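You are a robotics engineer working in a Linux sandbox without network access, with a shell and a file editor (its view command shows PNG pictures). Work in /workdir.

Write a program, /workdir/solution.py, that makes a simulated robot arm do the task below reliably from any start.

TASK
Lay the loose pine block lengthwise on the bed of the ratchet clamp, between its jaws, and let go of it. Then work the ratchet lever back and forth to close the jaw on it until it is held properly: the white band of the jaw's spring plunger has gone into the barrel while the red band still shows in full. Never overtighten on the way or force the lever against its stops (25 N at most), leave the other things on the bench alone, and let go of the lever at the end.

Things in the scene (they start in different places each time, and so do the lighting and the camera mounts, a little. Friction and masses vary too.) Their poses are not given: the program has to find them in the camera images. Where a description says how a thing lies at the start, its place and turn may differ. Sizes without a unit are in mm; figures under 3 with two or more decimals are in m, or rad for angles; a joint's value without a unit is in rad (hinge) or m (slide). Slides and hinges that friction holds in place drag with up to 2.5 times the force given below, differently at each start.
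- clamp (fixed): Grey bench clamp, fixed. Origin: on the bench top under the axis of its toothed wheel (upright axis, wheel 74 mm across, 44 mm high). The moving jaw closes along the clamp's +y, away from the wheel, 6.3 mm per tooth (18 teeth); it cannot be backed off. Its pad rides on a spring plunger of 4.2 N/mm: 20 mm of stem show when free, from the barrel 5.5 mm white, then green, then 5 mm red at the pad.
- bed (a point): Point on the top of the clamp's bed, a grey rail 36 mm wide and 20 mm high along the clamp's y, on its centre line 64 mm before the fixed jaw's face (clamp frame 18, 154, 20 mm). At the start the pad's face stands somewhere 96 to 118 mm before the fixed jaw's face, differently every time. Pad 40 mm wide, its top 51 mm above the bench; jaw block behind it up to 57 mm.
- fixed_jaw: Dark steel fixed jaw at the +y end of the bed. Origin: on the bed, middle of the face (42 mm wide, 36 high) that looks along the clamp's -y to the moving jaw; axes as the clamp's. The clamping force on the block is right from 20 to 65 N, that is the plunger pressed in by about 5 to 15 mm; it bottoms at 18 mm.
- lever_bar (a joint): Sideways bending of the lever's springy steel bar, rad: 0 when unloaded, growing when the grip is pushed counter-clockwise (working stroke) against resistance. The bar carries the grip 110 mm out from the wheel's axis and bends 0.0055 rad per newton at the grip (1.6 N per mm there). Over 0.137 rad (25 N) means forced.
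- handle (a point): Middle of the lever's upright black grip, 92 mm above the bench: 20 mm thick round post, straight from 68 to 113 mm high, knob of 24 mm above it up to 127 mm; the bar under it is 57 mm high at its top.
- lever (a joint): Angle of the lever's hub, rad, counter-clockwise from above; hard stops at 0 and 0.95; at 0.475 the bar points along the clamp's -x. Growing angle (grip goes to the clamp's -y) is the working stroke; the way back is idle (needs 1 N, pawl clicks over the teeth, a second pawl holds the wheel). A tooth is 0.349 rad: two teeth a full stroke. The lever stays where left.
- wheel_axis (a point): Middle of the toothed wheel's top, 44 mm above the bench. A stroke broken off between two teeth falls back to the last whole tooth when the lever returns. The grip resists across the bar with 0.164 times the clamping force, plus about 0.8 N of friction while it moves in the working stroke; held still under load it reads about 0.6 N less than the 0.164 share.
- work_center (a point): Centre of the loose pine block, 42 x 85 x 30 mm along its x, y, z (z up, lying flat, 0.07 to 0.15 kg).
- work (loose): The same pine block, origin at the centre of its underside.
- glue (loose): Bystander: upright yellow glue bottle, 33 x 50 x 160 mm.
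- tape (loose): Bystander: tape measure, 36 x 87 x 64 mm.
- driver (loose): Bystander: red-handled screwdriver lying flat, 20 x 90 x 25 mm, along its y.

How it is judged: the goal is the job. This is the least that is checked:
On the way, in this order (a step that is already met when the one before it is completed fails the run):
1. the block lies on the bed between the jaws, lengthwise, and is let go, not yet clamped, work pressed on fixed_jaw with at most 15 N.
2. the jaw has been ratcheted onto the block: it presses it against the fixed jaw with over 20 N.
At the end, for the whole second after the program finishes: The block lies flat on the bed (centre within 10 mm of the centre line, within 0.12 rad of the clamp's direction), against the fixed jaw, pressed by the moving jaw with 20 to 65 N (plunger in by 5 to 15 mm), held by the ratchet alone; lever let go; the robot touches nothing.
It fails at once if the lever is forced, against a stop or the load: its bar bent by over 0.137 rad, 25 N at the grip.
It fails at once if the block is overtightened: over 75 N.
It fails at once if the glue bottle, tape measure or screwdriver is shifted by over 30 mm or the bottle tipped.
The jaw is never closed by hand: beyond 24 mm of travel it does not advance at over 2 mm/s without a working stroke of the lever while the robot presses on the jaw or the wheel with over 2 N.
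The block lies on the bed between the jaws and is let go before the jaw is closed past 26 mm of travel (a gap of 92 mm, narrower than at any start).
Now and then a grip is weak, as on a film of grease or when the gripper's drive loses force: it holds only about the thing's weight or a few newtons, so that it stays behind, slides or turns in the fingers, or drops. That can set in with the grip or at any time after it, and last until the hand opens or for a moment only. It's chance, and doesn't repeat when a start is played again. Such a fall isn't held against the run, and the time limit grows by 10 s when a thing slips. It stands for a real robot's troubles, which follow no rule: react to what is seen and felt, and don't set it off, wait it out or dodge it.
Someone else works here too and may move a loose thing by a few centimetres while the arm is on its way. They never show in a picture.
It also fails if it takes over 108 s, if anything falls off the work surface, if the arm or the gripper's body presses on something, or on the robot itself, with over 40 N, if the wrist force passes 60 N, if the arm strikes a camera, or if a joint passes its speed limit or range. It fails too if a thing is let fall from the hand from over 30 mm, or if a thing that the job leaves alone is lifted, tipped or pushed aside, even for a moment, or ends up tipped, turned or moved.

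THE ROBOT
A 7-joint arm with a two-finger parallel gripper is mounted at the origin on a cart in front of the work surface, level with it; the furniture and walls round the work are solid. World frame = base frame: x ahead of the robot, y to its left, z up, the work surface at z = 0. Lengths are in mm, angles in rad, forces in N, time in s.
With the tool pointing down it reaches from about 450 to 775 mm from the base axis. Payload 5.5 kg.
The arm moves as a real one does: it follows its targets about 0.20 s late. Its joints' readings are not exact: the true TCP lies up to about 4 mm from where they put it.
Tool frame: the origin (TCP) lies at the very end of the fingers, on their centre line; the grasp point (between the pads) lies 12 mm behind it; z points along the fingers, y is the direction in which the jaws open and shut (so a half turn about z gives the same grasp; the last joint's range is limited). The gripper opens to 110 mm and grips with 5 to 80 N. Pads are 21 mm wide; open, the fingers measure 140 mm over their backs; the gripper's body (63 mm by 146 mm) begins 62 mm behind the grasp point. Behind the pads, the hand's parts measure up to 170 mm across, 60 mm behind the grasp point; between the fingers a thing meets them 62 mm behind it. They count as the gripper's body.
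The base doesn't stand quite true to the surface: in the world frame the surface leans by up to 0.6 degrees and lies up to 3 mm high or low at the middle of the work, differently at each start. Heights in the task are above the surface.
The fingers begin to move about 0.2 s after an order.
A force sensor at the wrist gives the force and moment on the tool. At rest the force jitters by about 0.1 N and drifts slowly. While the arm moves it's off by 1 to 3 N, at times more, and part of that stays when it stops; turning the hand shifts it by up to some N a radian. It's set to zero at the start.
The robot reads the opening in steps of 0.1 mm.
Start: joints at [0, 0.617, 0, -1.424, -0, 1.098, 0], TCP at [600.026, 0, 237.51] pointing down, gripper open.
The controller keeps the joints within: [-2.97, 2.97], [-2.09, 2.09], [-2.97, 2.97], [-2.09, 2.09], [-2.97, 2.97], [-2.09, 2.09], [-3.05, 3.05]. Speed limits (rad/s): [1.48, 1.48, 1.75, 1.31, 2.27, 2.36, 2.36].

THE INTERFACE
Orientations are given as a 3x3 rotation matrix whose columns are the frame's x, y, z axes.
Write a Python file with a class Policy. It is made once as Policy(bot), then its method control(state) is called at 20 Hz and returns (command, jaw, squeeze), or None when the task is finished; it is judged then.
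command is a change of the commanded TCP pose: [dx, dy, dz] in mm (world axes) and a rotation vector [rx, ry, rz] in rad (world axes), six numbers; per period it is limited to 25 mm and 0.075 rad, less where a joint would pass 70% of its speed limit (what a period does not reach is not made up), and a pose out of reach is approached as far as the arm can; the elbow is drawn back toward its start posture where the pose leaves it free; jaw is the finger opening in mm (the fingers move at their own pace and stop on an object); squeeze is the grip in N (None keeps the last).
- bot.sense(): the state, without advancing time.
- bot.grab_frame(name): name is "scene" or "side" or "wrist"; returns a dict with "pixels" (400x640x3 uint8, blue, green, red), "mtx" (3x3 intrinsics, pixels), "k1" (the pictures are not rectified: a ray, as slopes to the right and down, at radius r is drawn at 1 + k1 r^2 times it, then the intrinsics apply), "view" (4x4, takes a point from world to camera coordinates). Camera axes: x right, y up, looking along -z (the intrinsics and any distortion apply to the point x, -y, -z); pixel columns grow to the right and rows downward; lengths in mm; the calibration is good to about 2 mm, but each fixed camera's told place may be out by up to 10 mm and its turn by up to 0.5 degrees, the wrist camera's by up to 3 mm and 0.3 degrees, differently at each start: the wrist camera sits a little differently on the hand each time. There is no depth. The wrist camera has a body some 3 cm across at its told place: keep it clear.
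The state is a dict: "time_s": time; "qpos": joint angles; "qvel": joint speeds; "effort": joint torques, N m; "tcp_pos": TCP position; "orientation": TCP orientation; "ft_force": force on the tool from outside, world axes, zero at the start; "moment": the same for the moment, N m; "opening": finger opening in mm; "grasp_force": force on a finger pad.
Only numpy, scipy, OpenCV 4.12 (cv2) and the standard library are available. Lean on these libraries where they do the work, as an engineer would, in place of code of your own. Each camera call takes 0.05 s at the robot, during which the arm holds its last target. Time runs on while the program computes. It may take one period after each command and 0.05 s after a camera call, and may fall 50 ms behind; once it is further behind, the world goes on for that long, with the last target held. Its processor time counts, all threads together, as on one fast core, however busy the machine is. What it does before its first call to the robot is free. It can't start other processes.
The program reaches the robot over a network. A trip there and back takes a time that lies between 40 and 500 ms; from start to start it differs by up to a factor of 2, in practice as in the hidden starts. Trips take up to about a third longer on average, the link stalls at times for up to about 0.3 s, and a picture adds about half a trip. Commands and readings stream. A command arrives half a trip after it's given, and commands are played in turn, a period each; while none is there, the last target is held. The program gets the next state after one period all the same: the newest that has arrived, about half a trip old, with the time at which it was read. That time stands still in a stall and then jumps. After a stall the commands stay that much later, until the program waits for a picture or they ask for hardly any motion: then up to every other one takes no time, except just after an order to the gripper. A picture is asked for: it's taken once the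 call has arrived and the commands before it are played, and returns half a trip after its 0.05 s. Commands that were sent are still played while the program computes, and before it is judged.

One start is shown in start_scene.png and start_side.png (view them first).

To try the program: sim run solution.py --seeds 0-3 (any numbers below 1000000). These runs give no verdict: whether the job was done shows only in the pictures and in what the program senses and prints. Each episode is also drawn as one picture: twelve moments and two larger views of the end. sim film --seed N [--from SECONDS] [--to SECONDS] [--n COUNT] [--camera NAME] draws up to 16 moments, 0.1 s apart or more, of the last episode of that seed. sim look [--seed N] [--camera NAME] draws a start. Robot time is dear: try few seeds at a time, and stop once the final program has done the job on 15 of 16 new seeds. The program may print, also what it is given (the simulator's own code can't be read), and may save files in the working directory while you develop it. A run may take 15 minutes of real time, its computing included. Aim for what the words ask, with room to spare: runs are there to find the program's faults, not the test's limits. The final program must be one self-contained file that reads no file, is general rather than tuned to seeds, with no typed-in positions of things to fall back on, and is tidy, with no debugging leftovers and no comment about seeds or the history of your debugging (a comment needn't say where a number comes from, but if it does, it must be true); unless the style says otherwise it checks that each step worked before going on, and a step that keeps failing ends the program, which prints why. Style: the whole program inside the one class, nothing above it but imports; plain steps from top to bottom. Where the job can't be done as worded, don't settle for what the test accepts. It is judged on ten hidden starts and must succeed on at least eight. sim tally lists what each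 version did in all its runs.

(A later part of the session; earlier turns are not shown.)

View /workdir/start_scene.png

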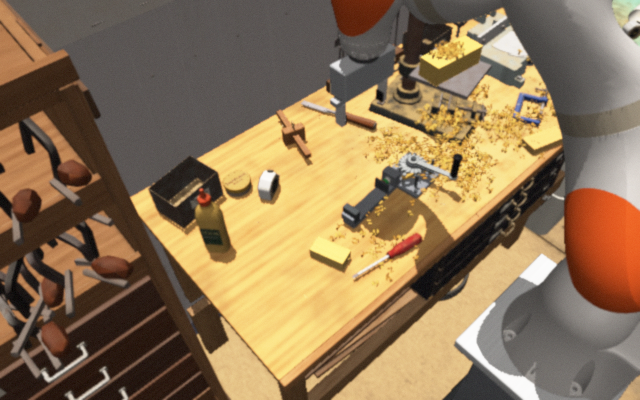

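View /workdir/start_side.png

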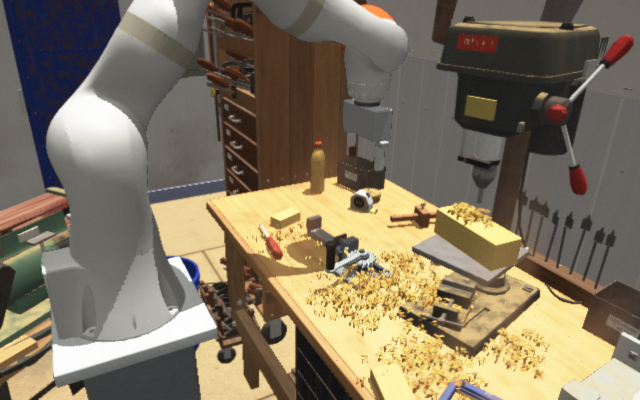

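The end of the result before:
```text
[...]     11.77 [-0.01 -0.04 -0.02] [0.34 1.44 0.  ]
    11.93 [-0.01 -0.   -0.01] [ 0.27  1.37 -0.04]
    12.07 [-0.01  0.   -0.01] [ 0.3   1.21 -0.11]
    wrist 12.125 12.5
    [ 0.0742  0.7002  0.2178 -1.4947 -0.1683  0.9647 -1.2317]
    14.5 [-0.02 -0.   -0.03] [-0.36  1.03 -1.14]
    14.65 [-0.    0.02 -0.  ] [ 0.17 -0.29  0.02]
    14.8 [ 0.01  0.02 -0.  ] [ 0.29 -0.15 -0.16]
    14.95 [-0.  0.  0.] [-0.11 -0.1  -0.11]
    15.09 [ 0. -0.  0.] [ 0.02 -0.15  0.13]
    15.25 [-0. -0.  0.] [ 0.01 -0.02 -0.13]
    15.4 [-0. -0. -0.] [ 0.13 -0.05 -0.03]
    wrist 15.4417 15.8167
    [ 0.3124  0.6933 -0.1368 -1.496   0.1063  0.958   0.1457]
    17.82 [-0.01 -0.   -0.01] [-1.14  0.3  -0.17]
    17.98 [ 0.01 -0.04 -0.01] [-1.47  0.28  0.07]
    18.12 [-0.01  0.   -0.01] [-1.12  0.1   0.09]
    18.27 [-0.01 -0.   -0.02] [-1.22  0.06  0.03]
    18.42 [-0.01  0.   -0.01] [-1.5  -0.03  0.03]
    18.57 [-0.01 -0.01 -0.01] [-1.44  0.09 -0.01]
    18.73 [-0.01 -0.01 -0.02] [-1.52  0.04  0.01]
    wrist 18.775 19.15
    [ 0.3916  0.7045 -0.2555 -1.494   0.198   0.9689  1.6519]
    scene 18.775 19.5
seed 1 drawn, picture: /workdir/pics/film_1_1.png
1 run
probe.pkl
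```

```bash
cd /workdir; python3 -c "
import cv2,numpy as np,pickle
F=pickle.load(open('data/probe.pkl','rb'))
im=[f['pixels'] for f in F[2:10]]
cv2.imwrite('m.png',np.vstack([np.hstack(im[i:i+2]) for i in range(0,8,2)]))
cv2.imwrite('m2.png',cv2.resize(F[5]['pixels'][:300,100:620],None,fx=3.5,fy=3.5,interpolation=cv2.INTER_CUBIC))"
```

View /workdir/m.png

View /workdir/m2.png

View /workdir/pics/film_1_1.png

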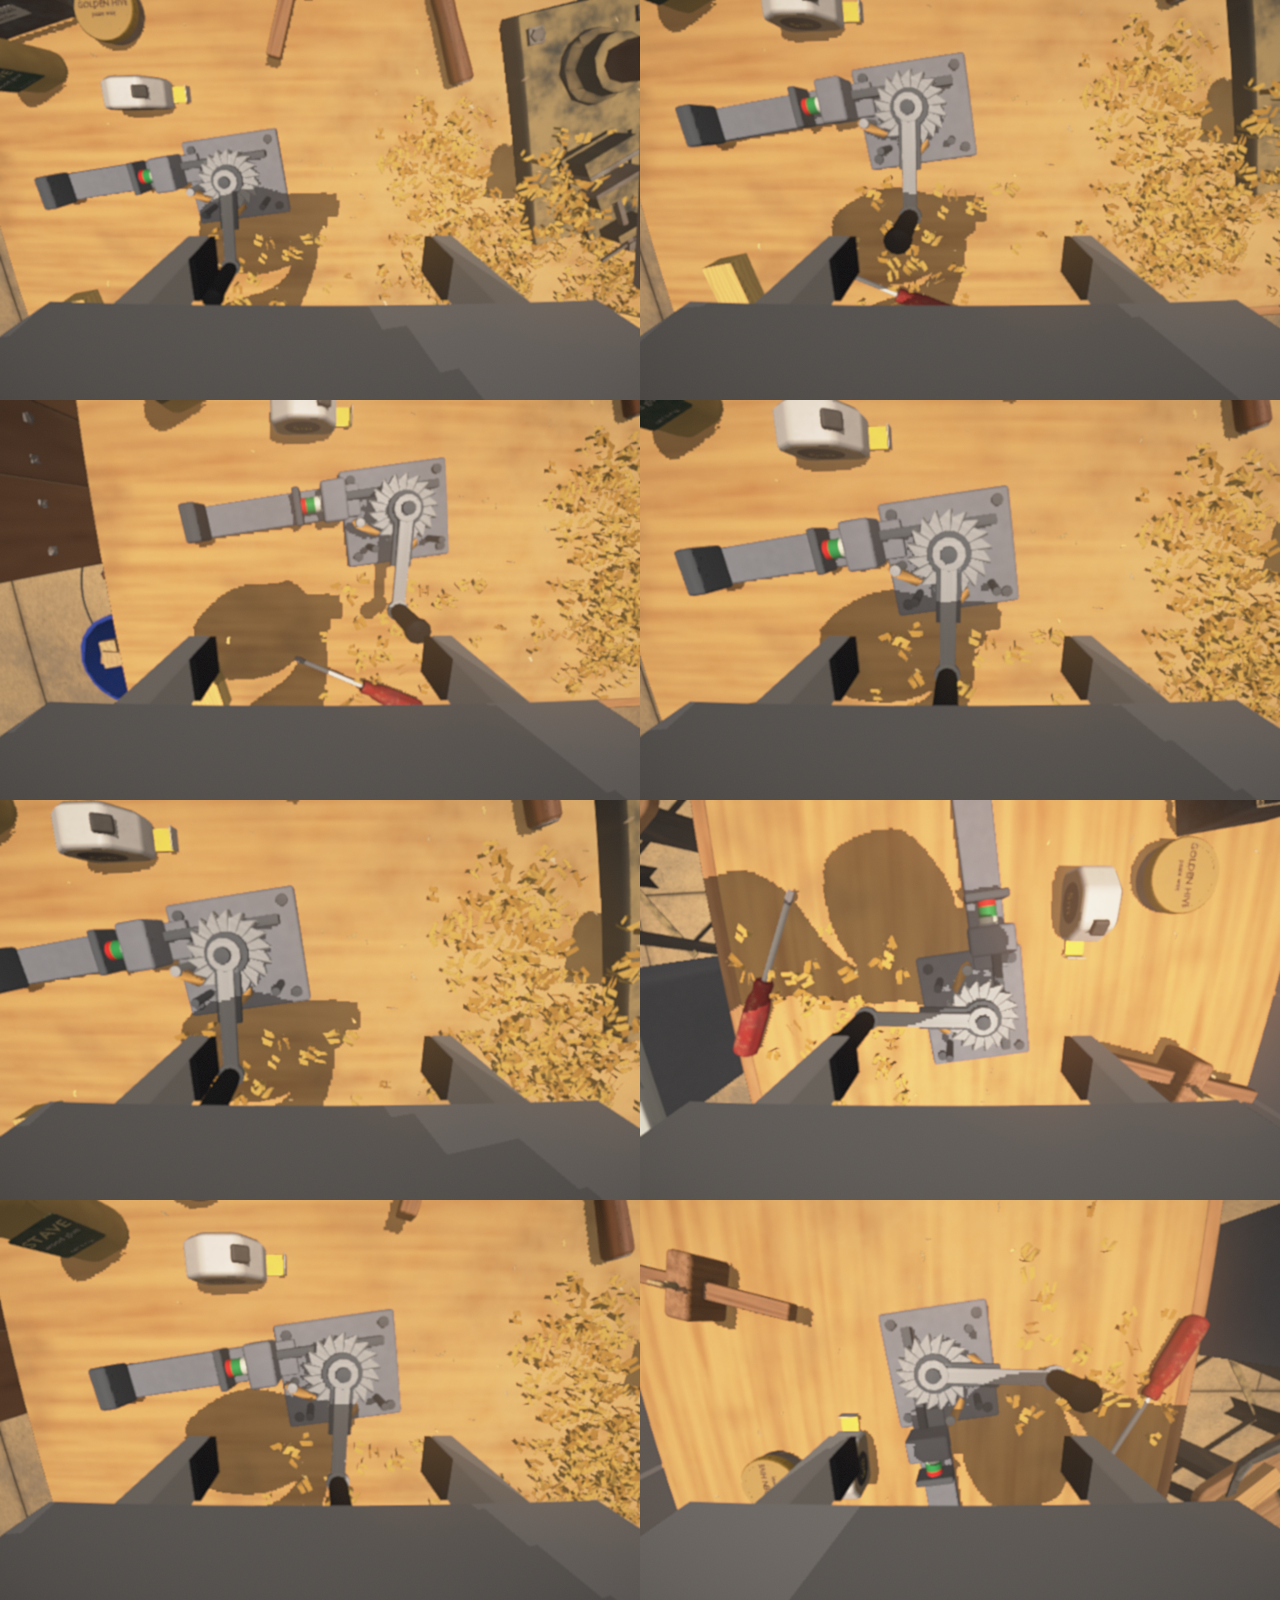

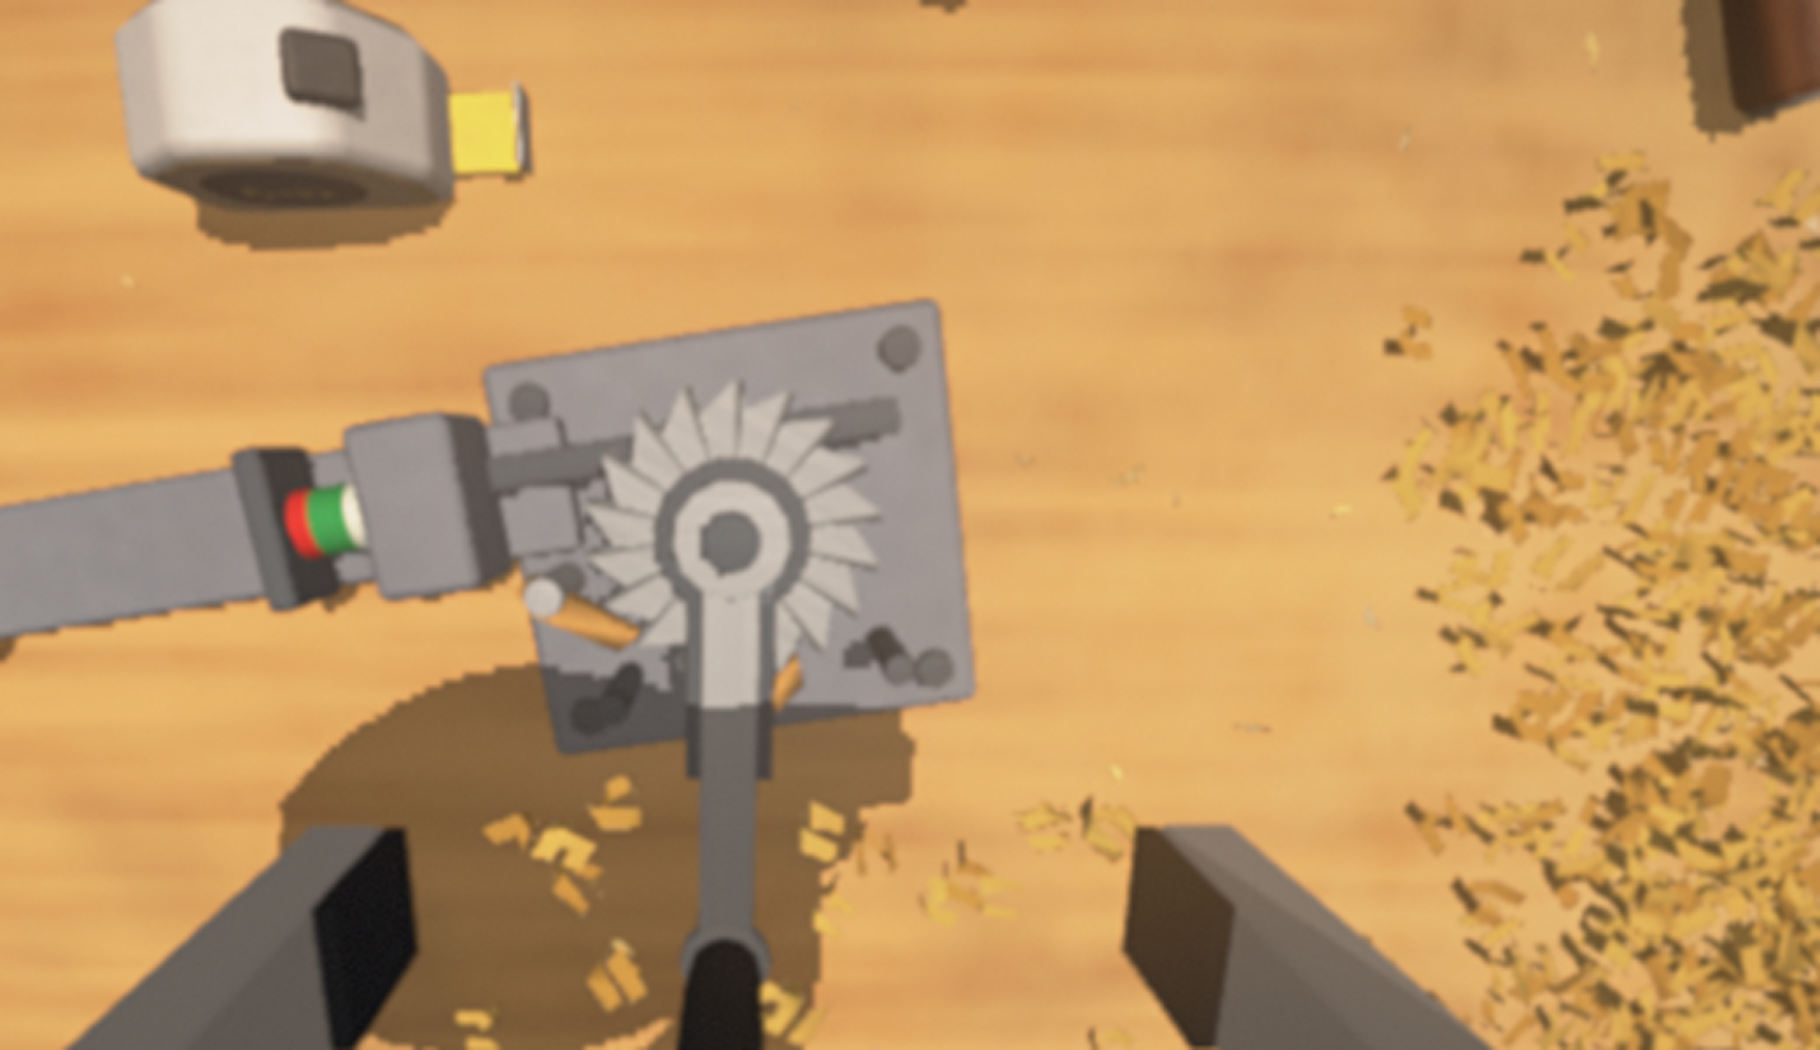

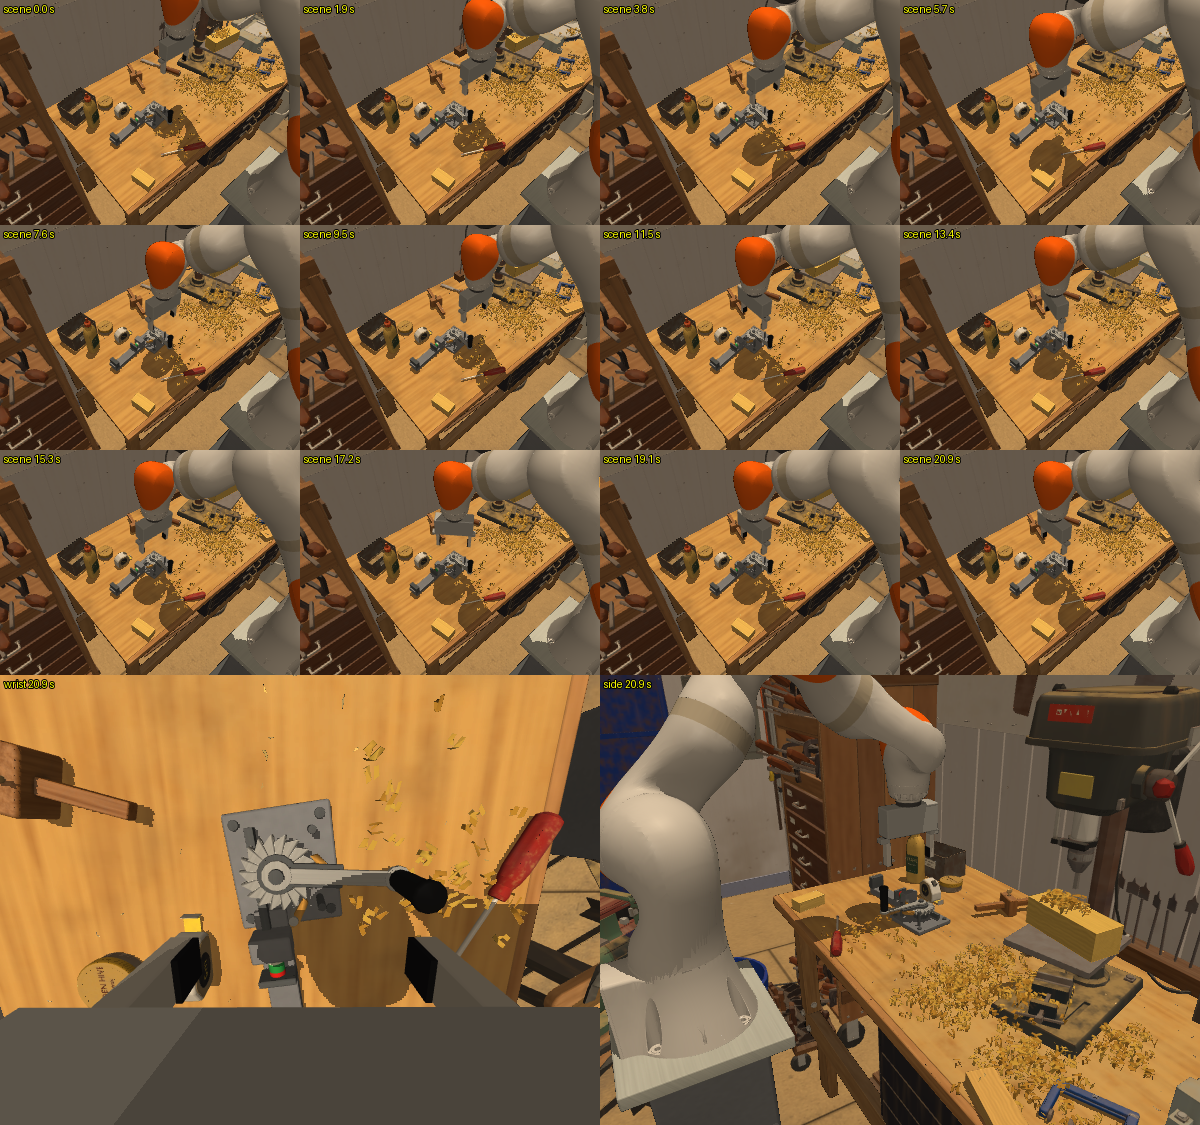

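```bash
cd /workdir; cat > tk.py <<'E'
import numpy as np, cv2, pickle
np.set_printoptions(precision=3,suppress=True,linewidth=170)
def proj(f,P):
    P=np.asarray(P,float); V=f['view']; c=P@V[:3,:3].T+V[:3,3]
    s=np.stack([c[...,0],-c[...,1]],-1)/-c[...,2:3]
    s=s*(1+f['k1']*(s**2).sum(-1,keepdims=True)); K=f['mtx']
    return s*[K[0,0],K[1,1]]+K[:2,2]
def ray(f,uv):
    K=f['mtx']; d=(np.asarray(uv,float)-K[:2,2])/[K[0,0],K[1,1]]; s=d.copy()
    for _ in range(10): s=d/(1+f['k1']*(s**2).sum())
    T=np.linalg.inv(f['view']); return T[:3,3],T[:3,:3]@[s[0],-s[1],-1]
def onz(f,uv,z):
    o,d=ray(f,uv); return o+d*(z-o[2])/d[2]
def Rz(a): return np.array([[np.cos(a),-np.sin(a),0],[np.sin(a),np.cos(a),0],[0,0,1]])
def rect(f,pose,z,xr,yr,s):
    X,Y=np.meshgrid(np.arange(xr[1],xr[0],-1/s),np.arange(yr[1],yr[0],-1/s),indexing='ij')
    P=np.stack([X,Y,X*0+z],-1)@Rz(pose[3]).T+pose[:3]
    uv=proj(f,P).astype(np.float32); return cv2.remap(f['pixels'],uv[...,0],uv[...,1],cv2.INTER_CUBIC)
E
python3 -c "
from tk import *
F=pickle.load(open('data/probe.pkl','rb'))
hub={2:(224,181),3:(907-640,107),4:(408,107),5:(948-640,154),6:(224,155),7:(983-640,222),8:(343,175),9:(933-640,176)}
A=0;b=0
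for i,uv in hub.items():
    o,d=ray(F[i],uv);d/=np.linalg.norm(d);M=np.eye(3)-np.outer(d,d);A=A+M;b=b+M@o
p=np.linalg.solve(A,b);print(p)
for i,uv in hub.items(): print(i,onz(F[i],uv,p[2]),np.linalg.inv(F[i]['view'])[:3,3])
a=onz(F[4],(200,522-400),20);b=onz(F[4],(290,509-400),20);print(a,b,np.arctan2(-(a-b)[0],(a-b)[1]))
pose=np.array([p[0],p[1],0,0.135])
out=[]
for i,z in [(8,8),(4,20),(4,56),(8,56)]:
    r=rect(F[i],pose,z,(-70,70),(-80,270),4)
    for x in range(-60,70,20): cv2.line(r,(0,(70-x)*4),(15,(70-x)*4),(255,0,0));cv2.putText(r,str(x),(15,(70-x)*4),0,.4,(255,0,0))
    for y in range(-80,270,10): cv2.line(r,((270-y)*4,0),((270-y)*4,12),(255,0,0));cv2.putText(r,str(y),((270-y)*4-10,25),0,.35,(255,0,0))
    out.append(r)
cv2.imwrite('m.png',np.vstack(out[:2]));cv2.imwrite('m2.png',np.vstack(out[2:]))
"
```

View /workdir/m.png

View /workdir/m2.png

```text
[600.475 109.202  63.765]
2 [600.821 107.993  63.765] [664.172   3.495 375.527]
3 [598.633 109.43   63.765] [584.15   63.493 338.021]
4 [599.954 111.561  63.765] [584.149 203.493 358.021]
5 [600.252 110.094  63.765] [624.146 103.509 288.021]
6 [599.652 106.918  63.765] [624.149  33.493 288.021]
7 [600.958 106.049  63.765] [576.556 194.148 308.012]
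8 [599.781 110.077  63.765] [644.148 133.492 308.017]
9 [604.002 111.109  63.765] [583.546  65.851 308.009]
[585.842 339.468  20.   ] [599.685 233.725  20.   ] 0.13017324863388927
```

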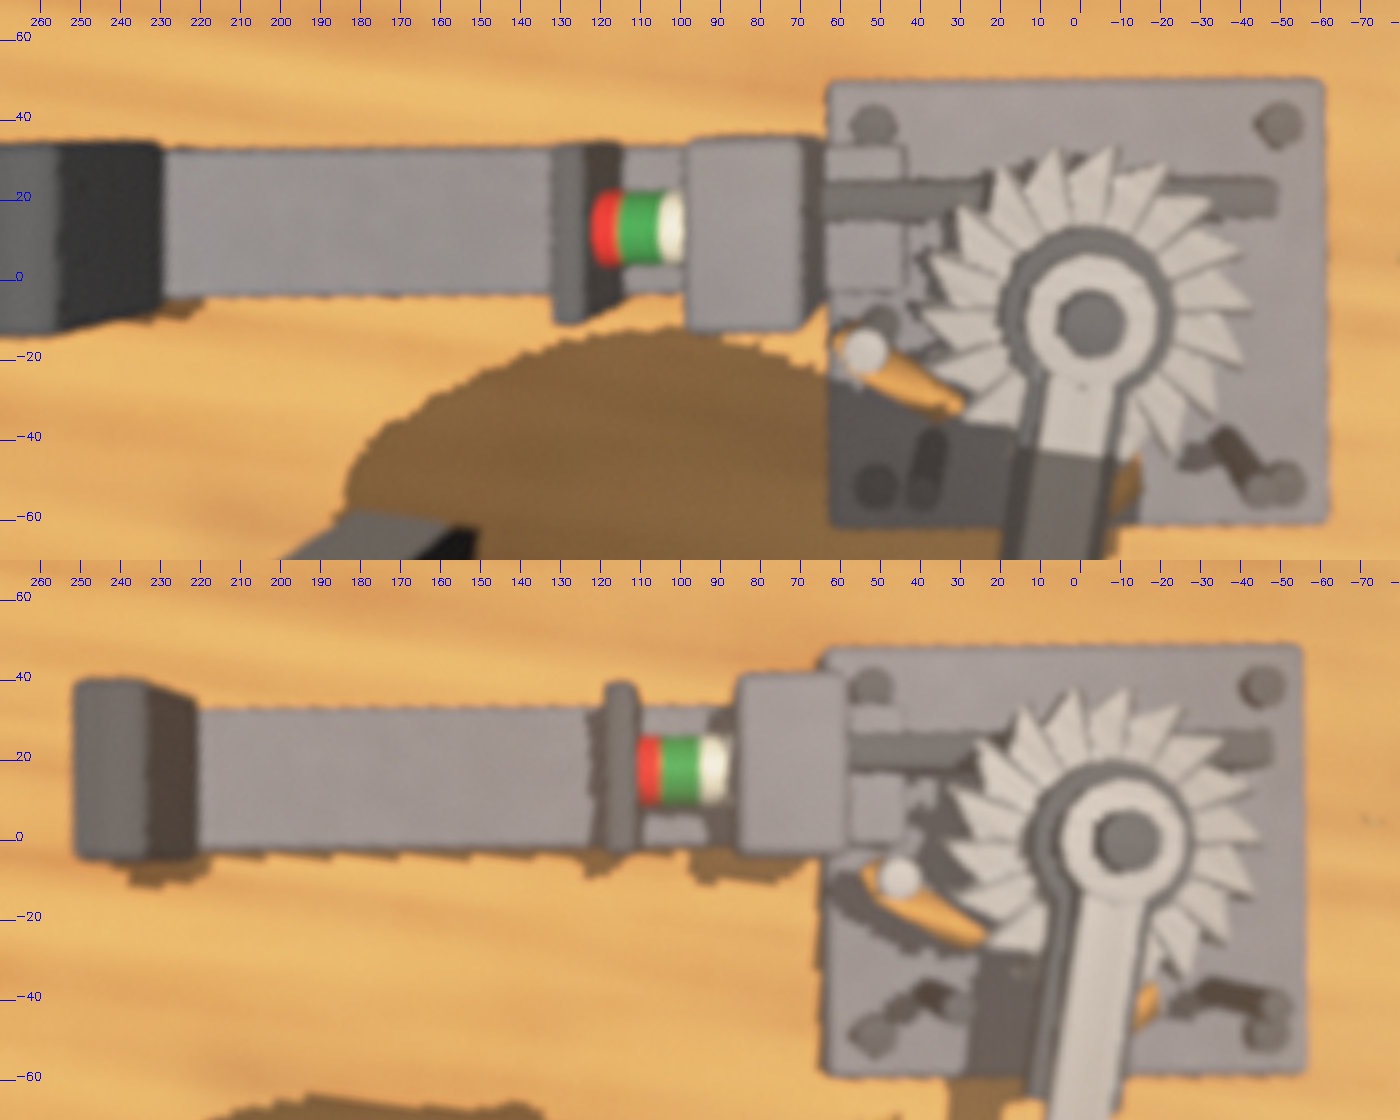

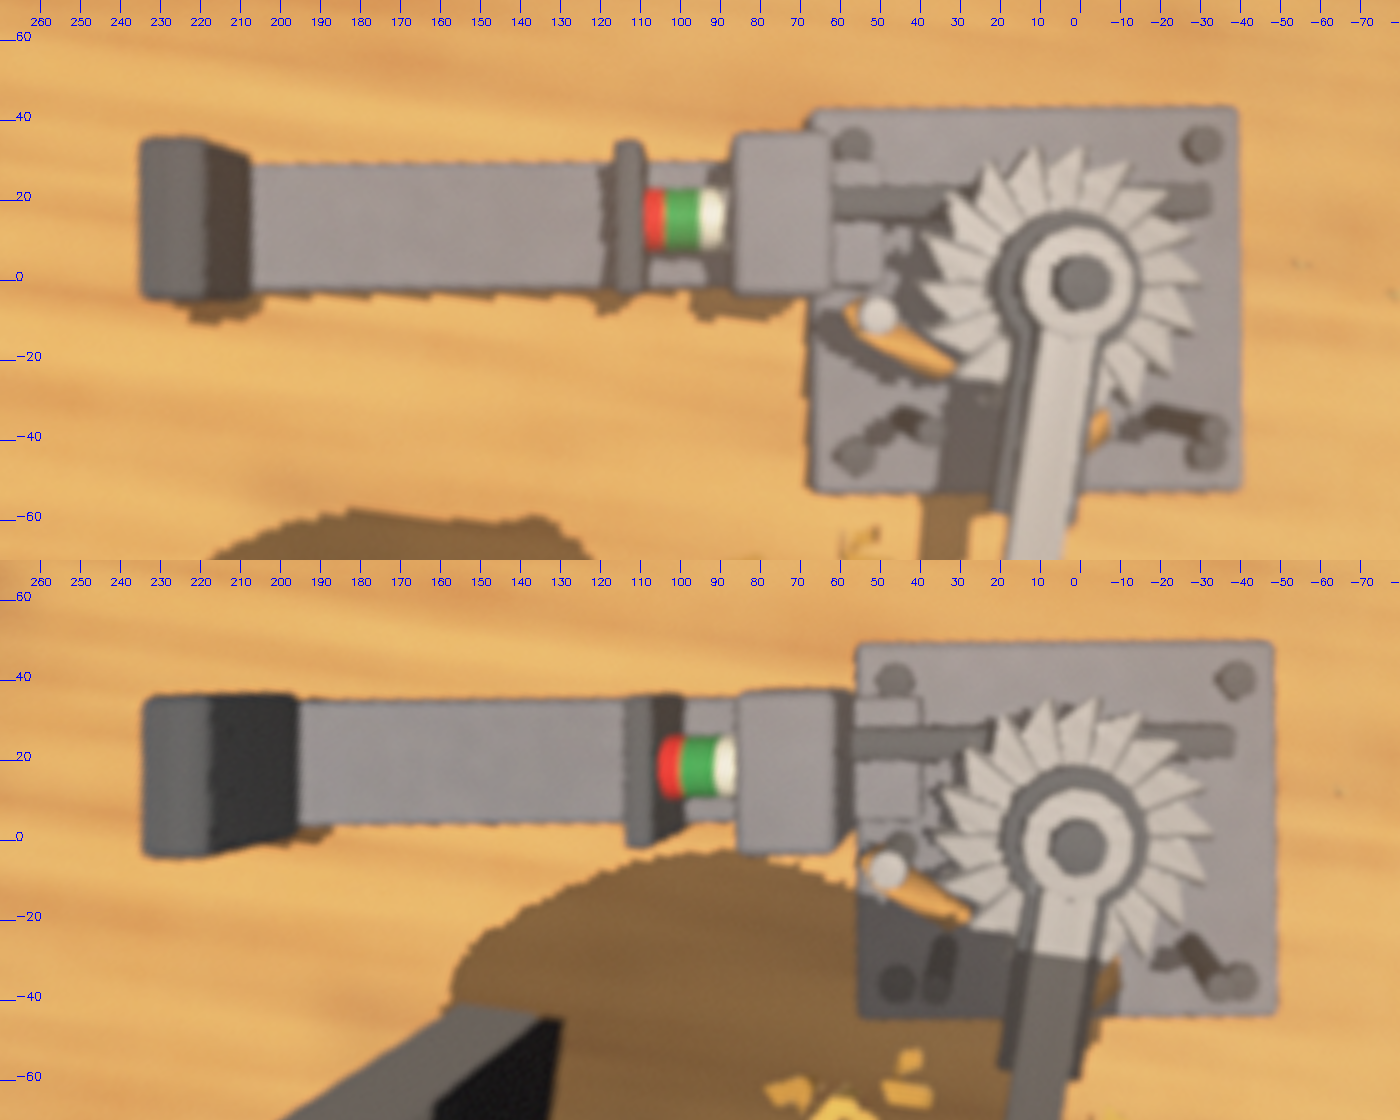

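```bash
cd /workdir; python3 -c "
import cv2,numpy as np
out=[]
for s in range(4,28):
  i=cv2.GaussianBlur(cv2.imread(f'looks/scene_{s}.png').astype(np.float32),(0,0),1)[130:380,130:480]
  y=np.log((i[...,1]+5)/(i[...,2]+5))
  out.append(np.clip((y+.5)*450,0,255).astype(np.uint8))
cv2.imwrite('m.png',np.vstack([np.hstack(out[i:i+5]+[out[0]*0]*(5-len(out[i:i+5]))) for i in range(0,24,5)]))
out=[]
for s in [4,5,6,9,11,16,20,22,23,24,25,14]:
  i=cv2.GaussianBlur(cv2.imread(f'looks/wrist_{s}.png').astype(np.float32),(0,0),.7)[40:320,0:500]
  y=np.log((i[...,1]+5)/(i[...,2]+5)); g=(i[...,2]-i[...,0])/(i[...,2]+i[...,0]+10)
  out.append(np.clip((y+.5)*450,0,255).astype(np.uint8));out.append(np.clip((g+.1)*400,0,255).astype(np.uint8))
cv2.imwrite('m2.png',np.vstack([np.hstack(out[i:i+4]) for i in range(0,24,4)]))
"
```

View /workdir/m.png

View /workdir/m2.png

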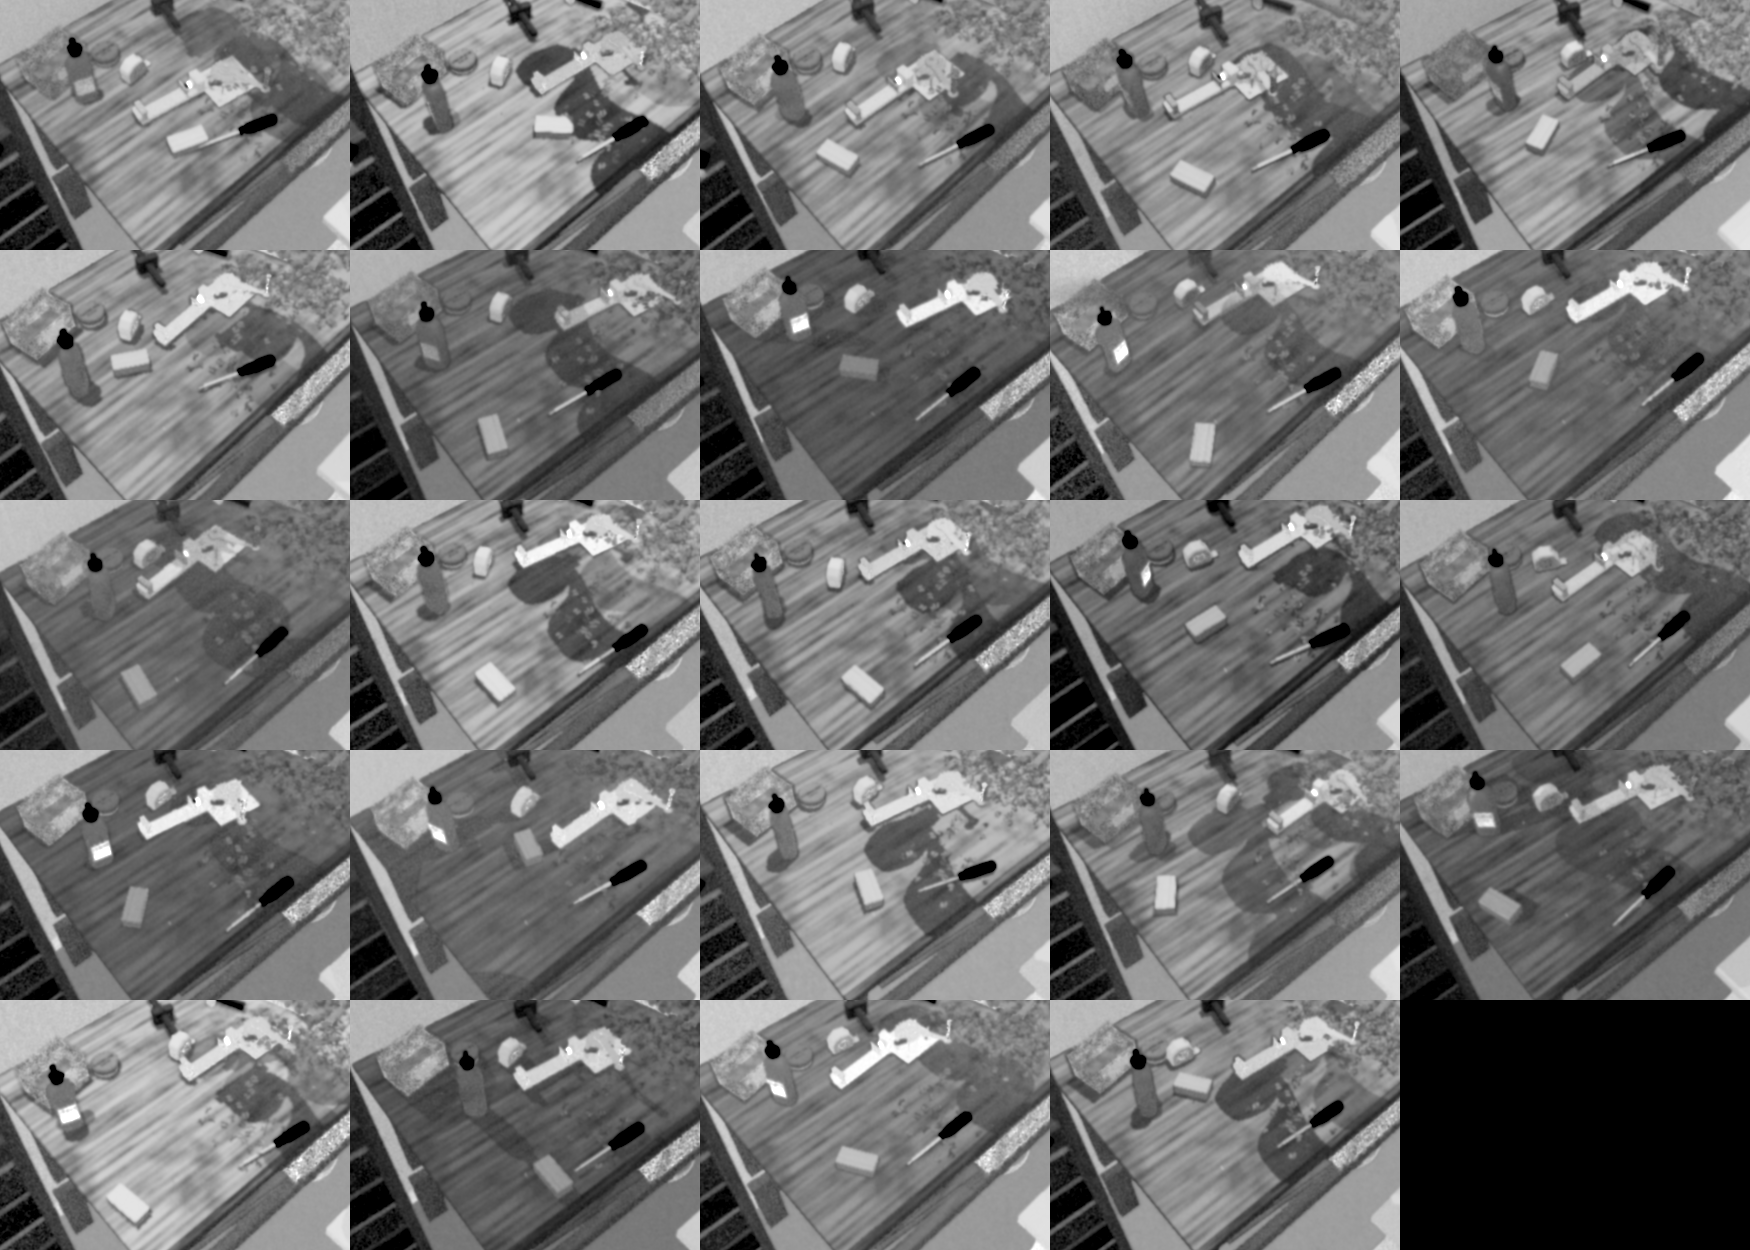

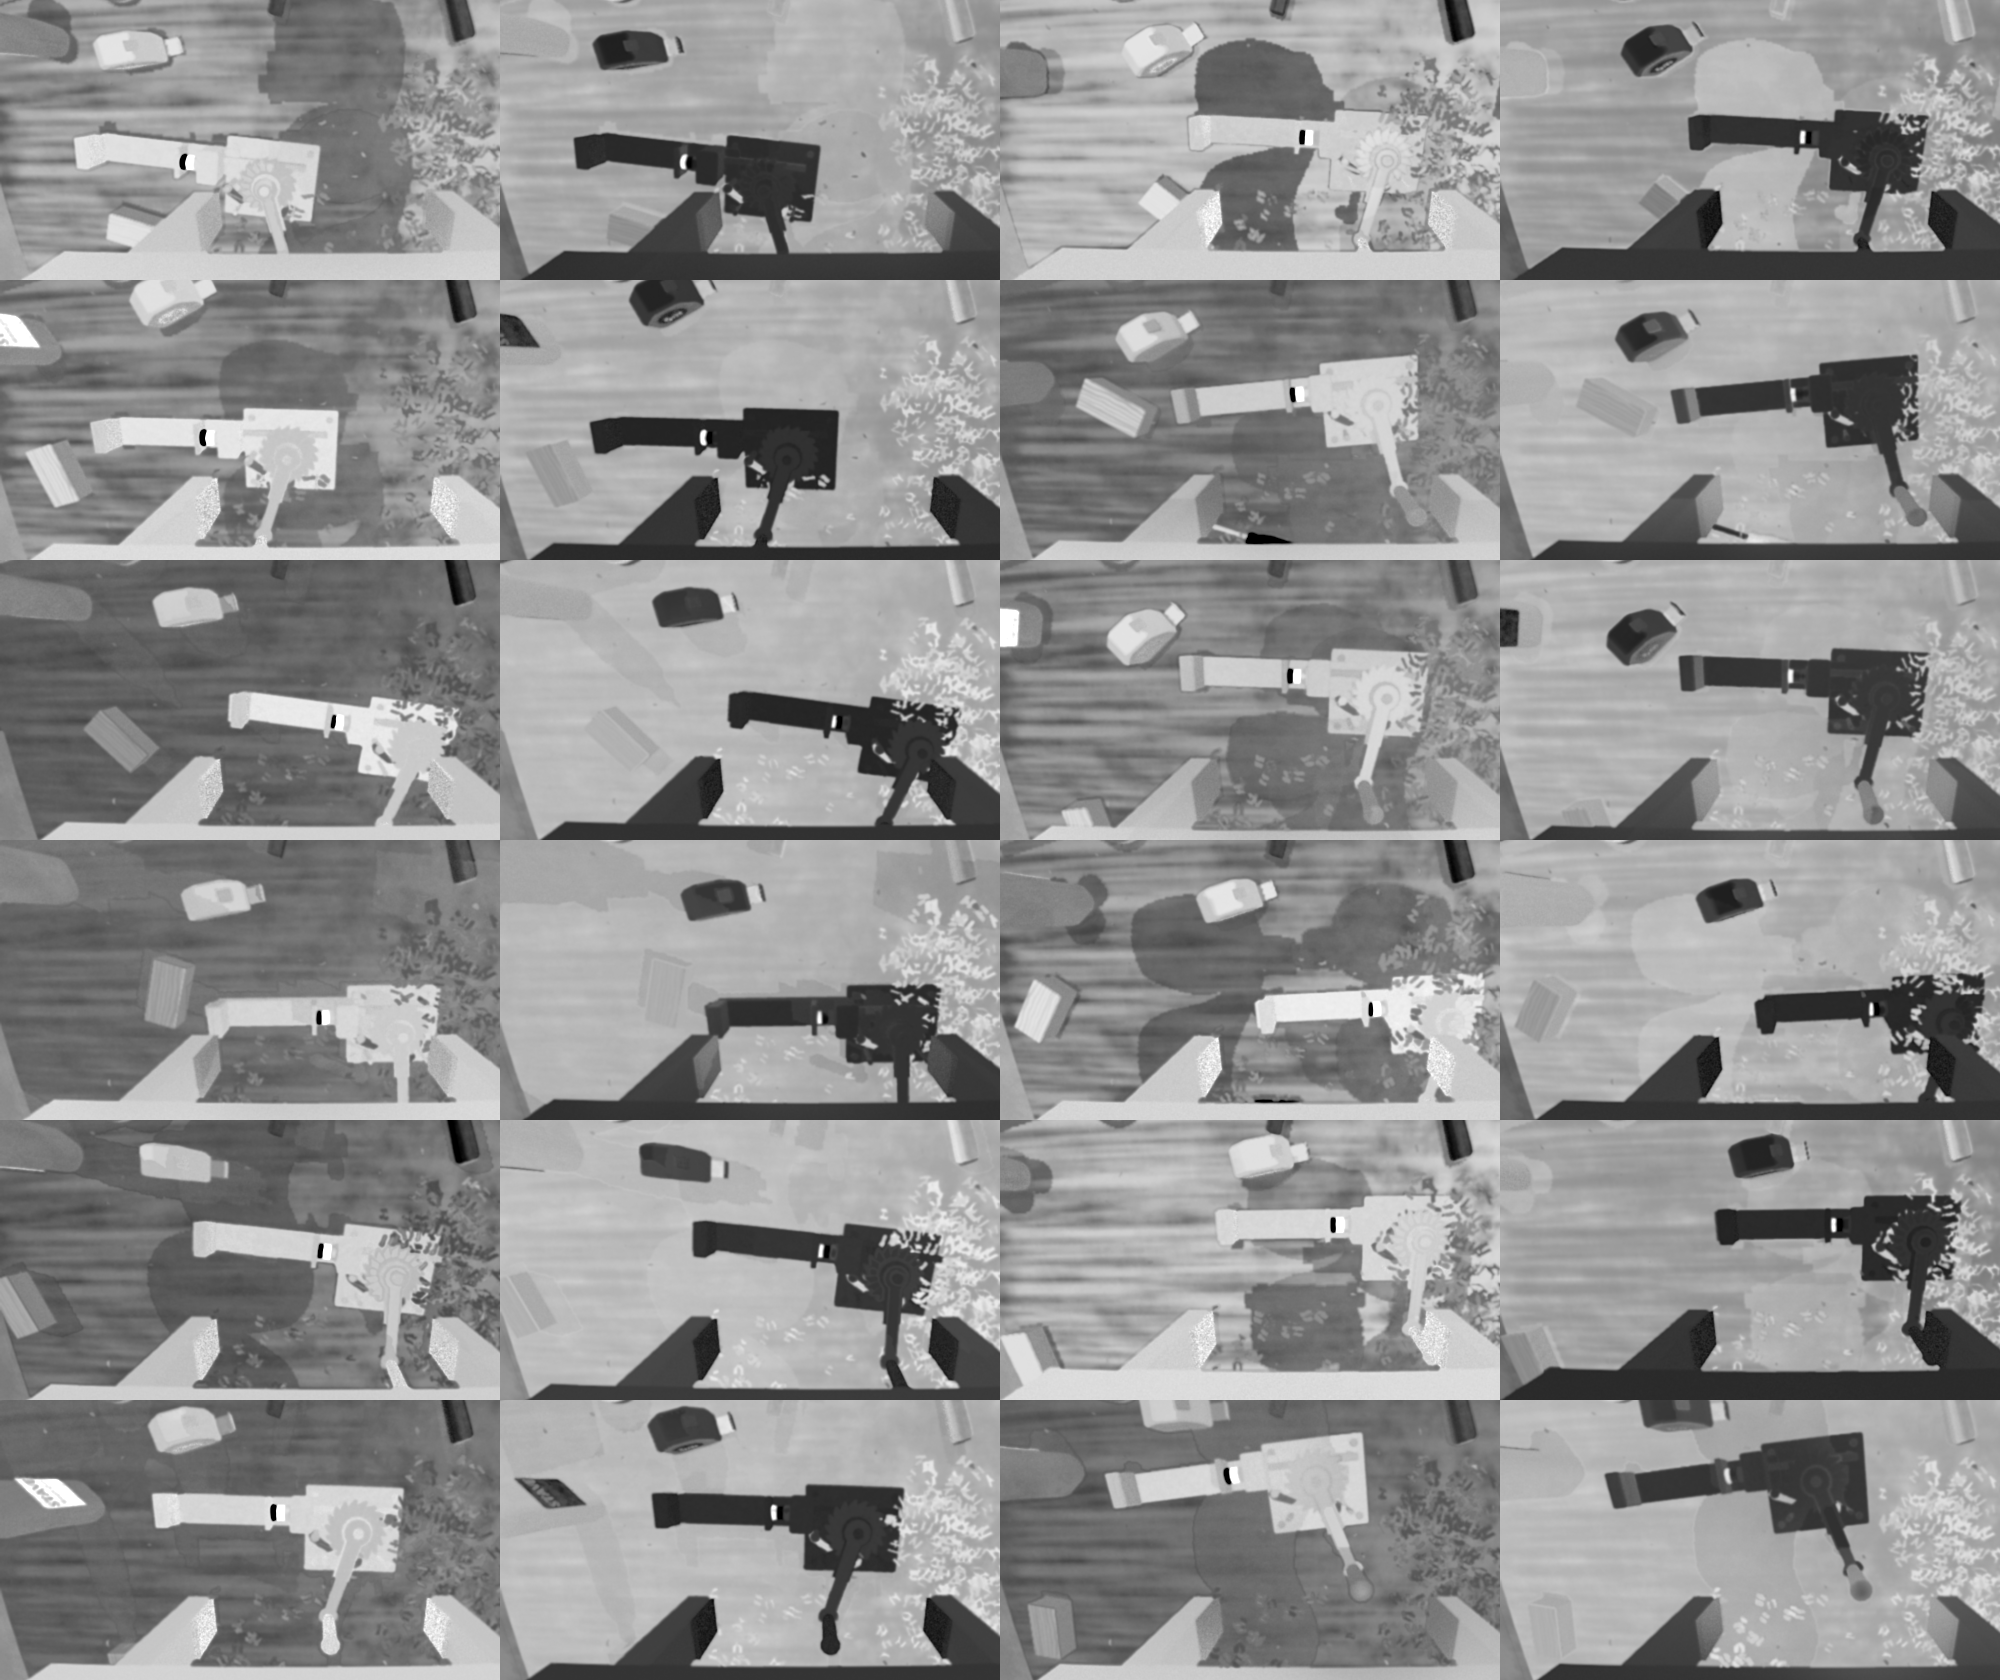

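```bash
cd /workdir; cat > calib.py <<'E'
from tk import *
from scipy.optimize import least_squares
from scipy.ndimage import map_coordinates
from scipy.spatial.transform import Rotation as Rot
F=pickle.load(open('data/probe.pkl','rb'))[2:10]
names=dict(x=600,y=109,z=0,yaw=.133,ex=0,ey=0,ez=0,rx=0,ry=0,rz=0,df=0,dk=0,cx=0,cy=0,px0=-60,px1=50,py0=-62,py1=62,pz=8,fj=234,pad=114,padt=8,jb1=86,jb0=62,jw=20,capz=60,capr=7,ringr=14,ringz=57,sz=45,rg=101,gw=91.5,tx=0,ty=0)
sig=dict(x=99,y=99,z=5,yaw=1,ex=3,ey=3,ez=3,rx=.005,ry=.005,rz=.005,df=.01,dk=.01,cx=2,cy=2,tx=.01,ty=.01,ringz=.01)
K=list(names);p=np.array([names[k] for k in K],float);p0=p.copy();S=np.array([sig.get(k,5) for k in K])
def seg(a,b,n=10):
    a=np.array(a,float);b=np.array(b,float);t=np.linspace(.12,.88,n)[:,None];return a+(b-a)*t,np.tile((b-a)/np.linalg.norm(b-a),(n,1))
def circ(r,z,a0=0,a1=6.28):
    t=np.linspace(a0,a1,14,endpoint=False);return np.c_[r*np.cos(t),r*np.sin(t),t*0+z],np.c_[-np.sin(t),np.cos(t),t*0]
def model(d,e):
    E=[]
    def sidex(x,s,y0,y1,z0,z1,n=10): E.append((*seg((x,y0,z1 if (e[0]-x)*s<0 else z0),(x,y1,z1 if (e[0]-x)*s<0 else z0),n),'s'))
    def sidey(y,s,x0,x1,z0,z1,n=10): z=z1 if (e[1]-y)*s<0 else z0;E.append((*seg((x0,y,z),(x1,y,z),n),'s'))
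    sidex(d['px1'],1,-60,45,0,d['pz']);sidex(d['px0'],-1,-62,-15,0,d['pz'],6);sidey(d['py0'],-1,-60,50,0,d['pz']);sidey(d['py1'],1,-60,-25,0,d['pz'],5)
    sidex(36,1,135,200,0,20);sidex(0,-1,135,200,0,20)
    sidey(d['fj'],1,-3,39,0,56)
    E.append((*seg((-3,218,56),(39,218,56)),'i'))
    for x,s in((-3,-1),(39,1)): E.append((*seg((x,218,56),(x,d['fj'],56),3),'c'))
    E.append((*seg((-2,d['pad'],51),(38,d['pad'],51)),'i'))
    E.append((*seg((12,d['rg'],d['sz']-.5),(24,d['rg'],d['sz']-.5),3),'g'))
    if e[1]>60:E.append((*seg((12,d['gw'],d['sz']-.5),(24,d['gw'],d['sz']-.5),3),'i'))
    if e[1]<50: E.append((*seg((-2,d['jb0'],57),(38,d['jb0'],57)),'i'))
    if e[1]<50: E.append((*seg((-2,d['pad']-d['padt'],51),(38,d['pad']-d['padt'],51)),'i'))
    if e[1]>120: E.append((*seg((-2,d['jb1'],57),(38,d['jb1'],57)),'i'))
    E.append((*circ(d['capr'],d['capz']),'i'));E.append((*circ(d['ringr'],d['ringz'],-2.2,2.2),'i'))
    return np.vstack([x[0] for x in E]),np.vstack([x[1] for x in E]),np.concatenate([[x[2]]*len(x[0]) for x in E])
def cam(f,d):
    g=dict(f);D=np.eye(4);D[:3,:3]=Rot.from_rotvec([d['rx'],d['ry'],d['rz']]).as_matrix();D[:3,3]=[d['ex'],d['ey'],d['ez']]
    g['view']=D@f['view'];M=f['mtx'].copy();M[0,0]*=1+d['df'];M[1,1]*=1+d['df'];M[0,2]+=d['cx'];M[1,2]+=d['cy'];g['mtx']=M;g['k1']=f['k1']+d['dk'];return g
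def W(d,P): return P@(Rot.from_rotvec([d['tx'],d['ty'],0]).as_matrix()@Rz(d['yaw'])).T+[d['x'],d['y'],d['z']]
eyes=[(np.linalg.inv(f['view'])[:3,3]-[600,109,0])@Rz(.133) for f in F]
for r in (5,4,3,2,2,2):
    d=dict(zip(K,p));M=[]
    for f,e in zip(F,eyes):
        P,T,k=model(d,e);g=cam(f,d);u=proj(g,W(d,P));t=proj(g,W(d,P+T))-u;n=np.c_[t[:,1],-t[:,0]];n/=np.linalg.norm(n,axis=1)[:,None]
        im=f['pixels'].astype(float);ft={'s':im[...,2]-im[...,0],'c':im[...,2]-im[...,0],'i':im.mean(2),'g':im[...,2]-im[...,1]}
        o=np.arange(-r-1,r+1.01,.125);q=u[:,None]+n[:,None]*o[None,:,None];v=np.zeros(q.shape[:2])
        for kk in ft: v[k==kk]=map_coordinates(ft[kk],[q[k==kk][...,1],q[k==kk][...,0]],order=3)
        G=abs(v[:,12:]-v[:,:-12]);j=G.argmax(1);m=u+n*o[j+6][:,None]
        ok=(G.max(1)>8)&(j>0)&(j<G.shape[1]-1)&(u[:,1]<232)&(u.min(1)>6)&(u[:,0]<634);M.append((m,n,ok))
    def res(p):
        d=dict(zip(K,p));return np.concatenate([((proj(cam(f,d),W(d,model(d,e)[0]))-m)*n).sum(1)[ok]/.3 for f,e,(m,n,ok) in zip(F,eyes,M)]+[(p-p0)/S])
    s=least_squares(res,p,loss='soft_l1',x_scale=S);p=s.x;print(np.median(abs(s.fun))*.3)
print({k:round(float(v),4) for k,v in zip(K,p)})
E
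python3 calib.py
```

```text
0.16409973160461785
0.14029780292585914
0.1291092120774467
0.1302927639111794
0.1268400173922979
0.12619476019910325
{'x': 602.1068, 'y': 107.6756, 'z': 0.0171, 'yaw': 0.1392, 'ex': -1.5497, 'ey': -3.0648, 'ez': -0.5954, 'rx': 0.0003, 'ry': -0.0031, 'rz': 0.0026, 'df': -0.0026, 'dk': 0.0016, 'cx': -1.1955, 'cy': 0.3287, 'px0': -59.4569, 'px1': 52.1138, 'py0': -62.0546, 'py1': 62.4727, 'pz': 9.4361, 'fj': 234.9896, 'pad': 115.7007, 'padt': 7.6329, 'jb1': 86.0, 'jb0': 60.1318, 'jw': 20.0, 'capz': 60.4645, 'capr': 7.2218, 'ringr': 13.705, 'ringz': 57.0015, 'sz': 45.1935, 'rg': 103.0294, 'gw': 93.9525, 'tx': -0.006, 'ty': 0.0133}
```

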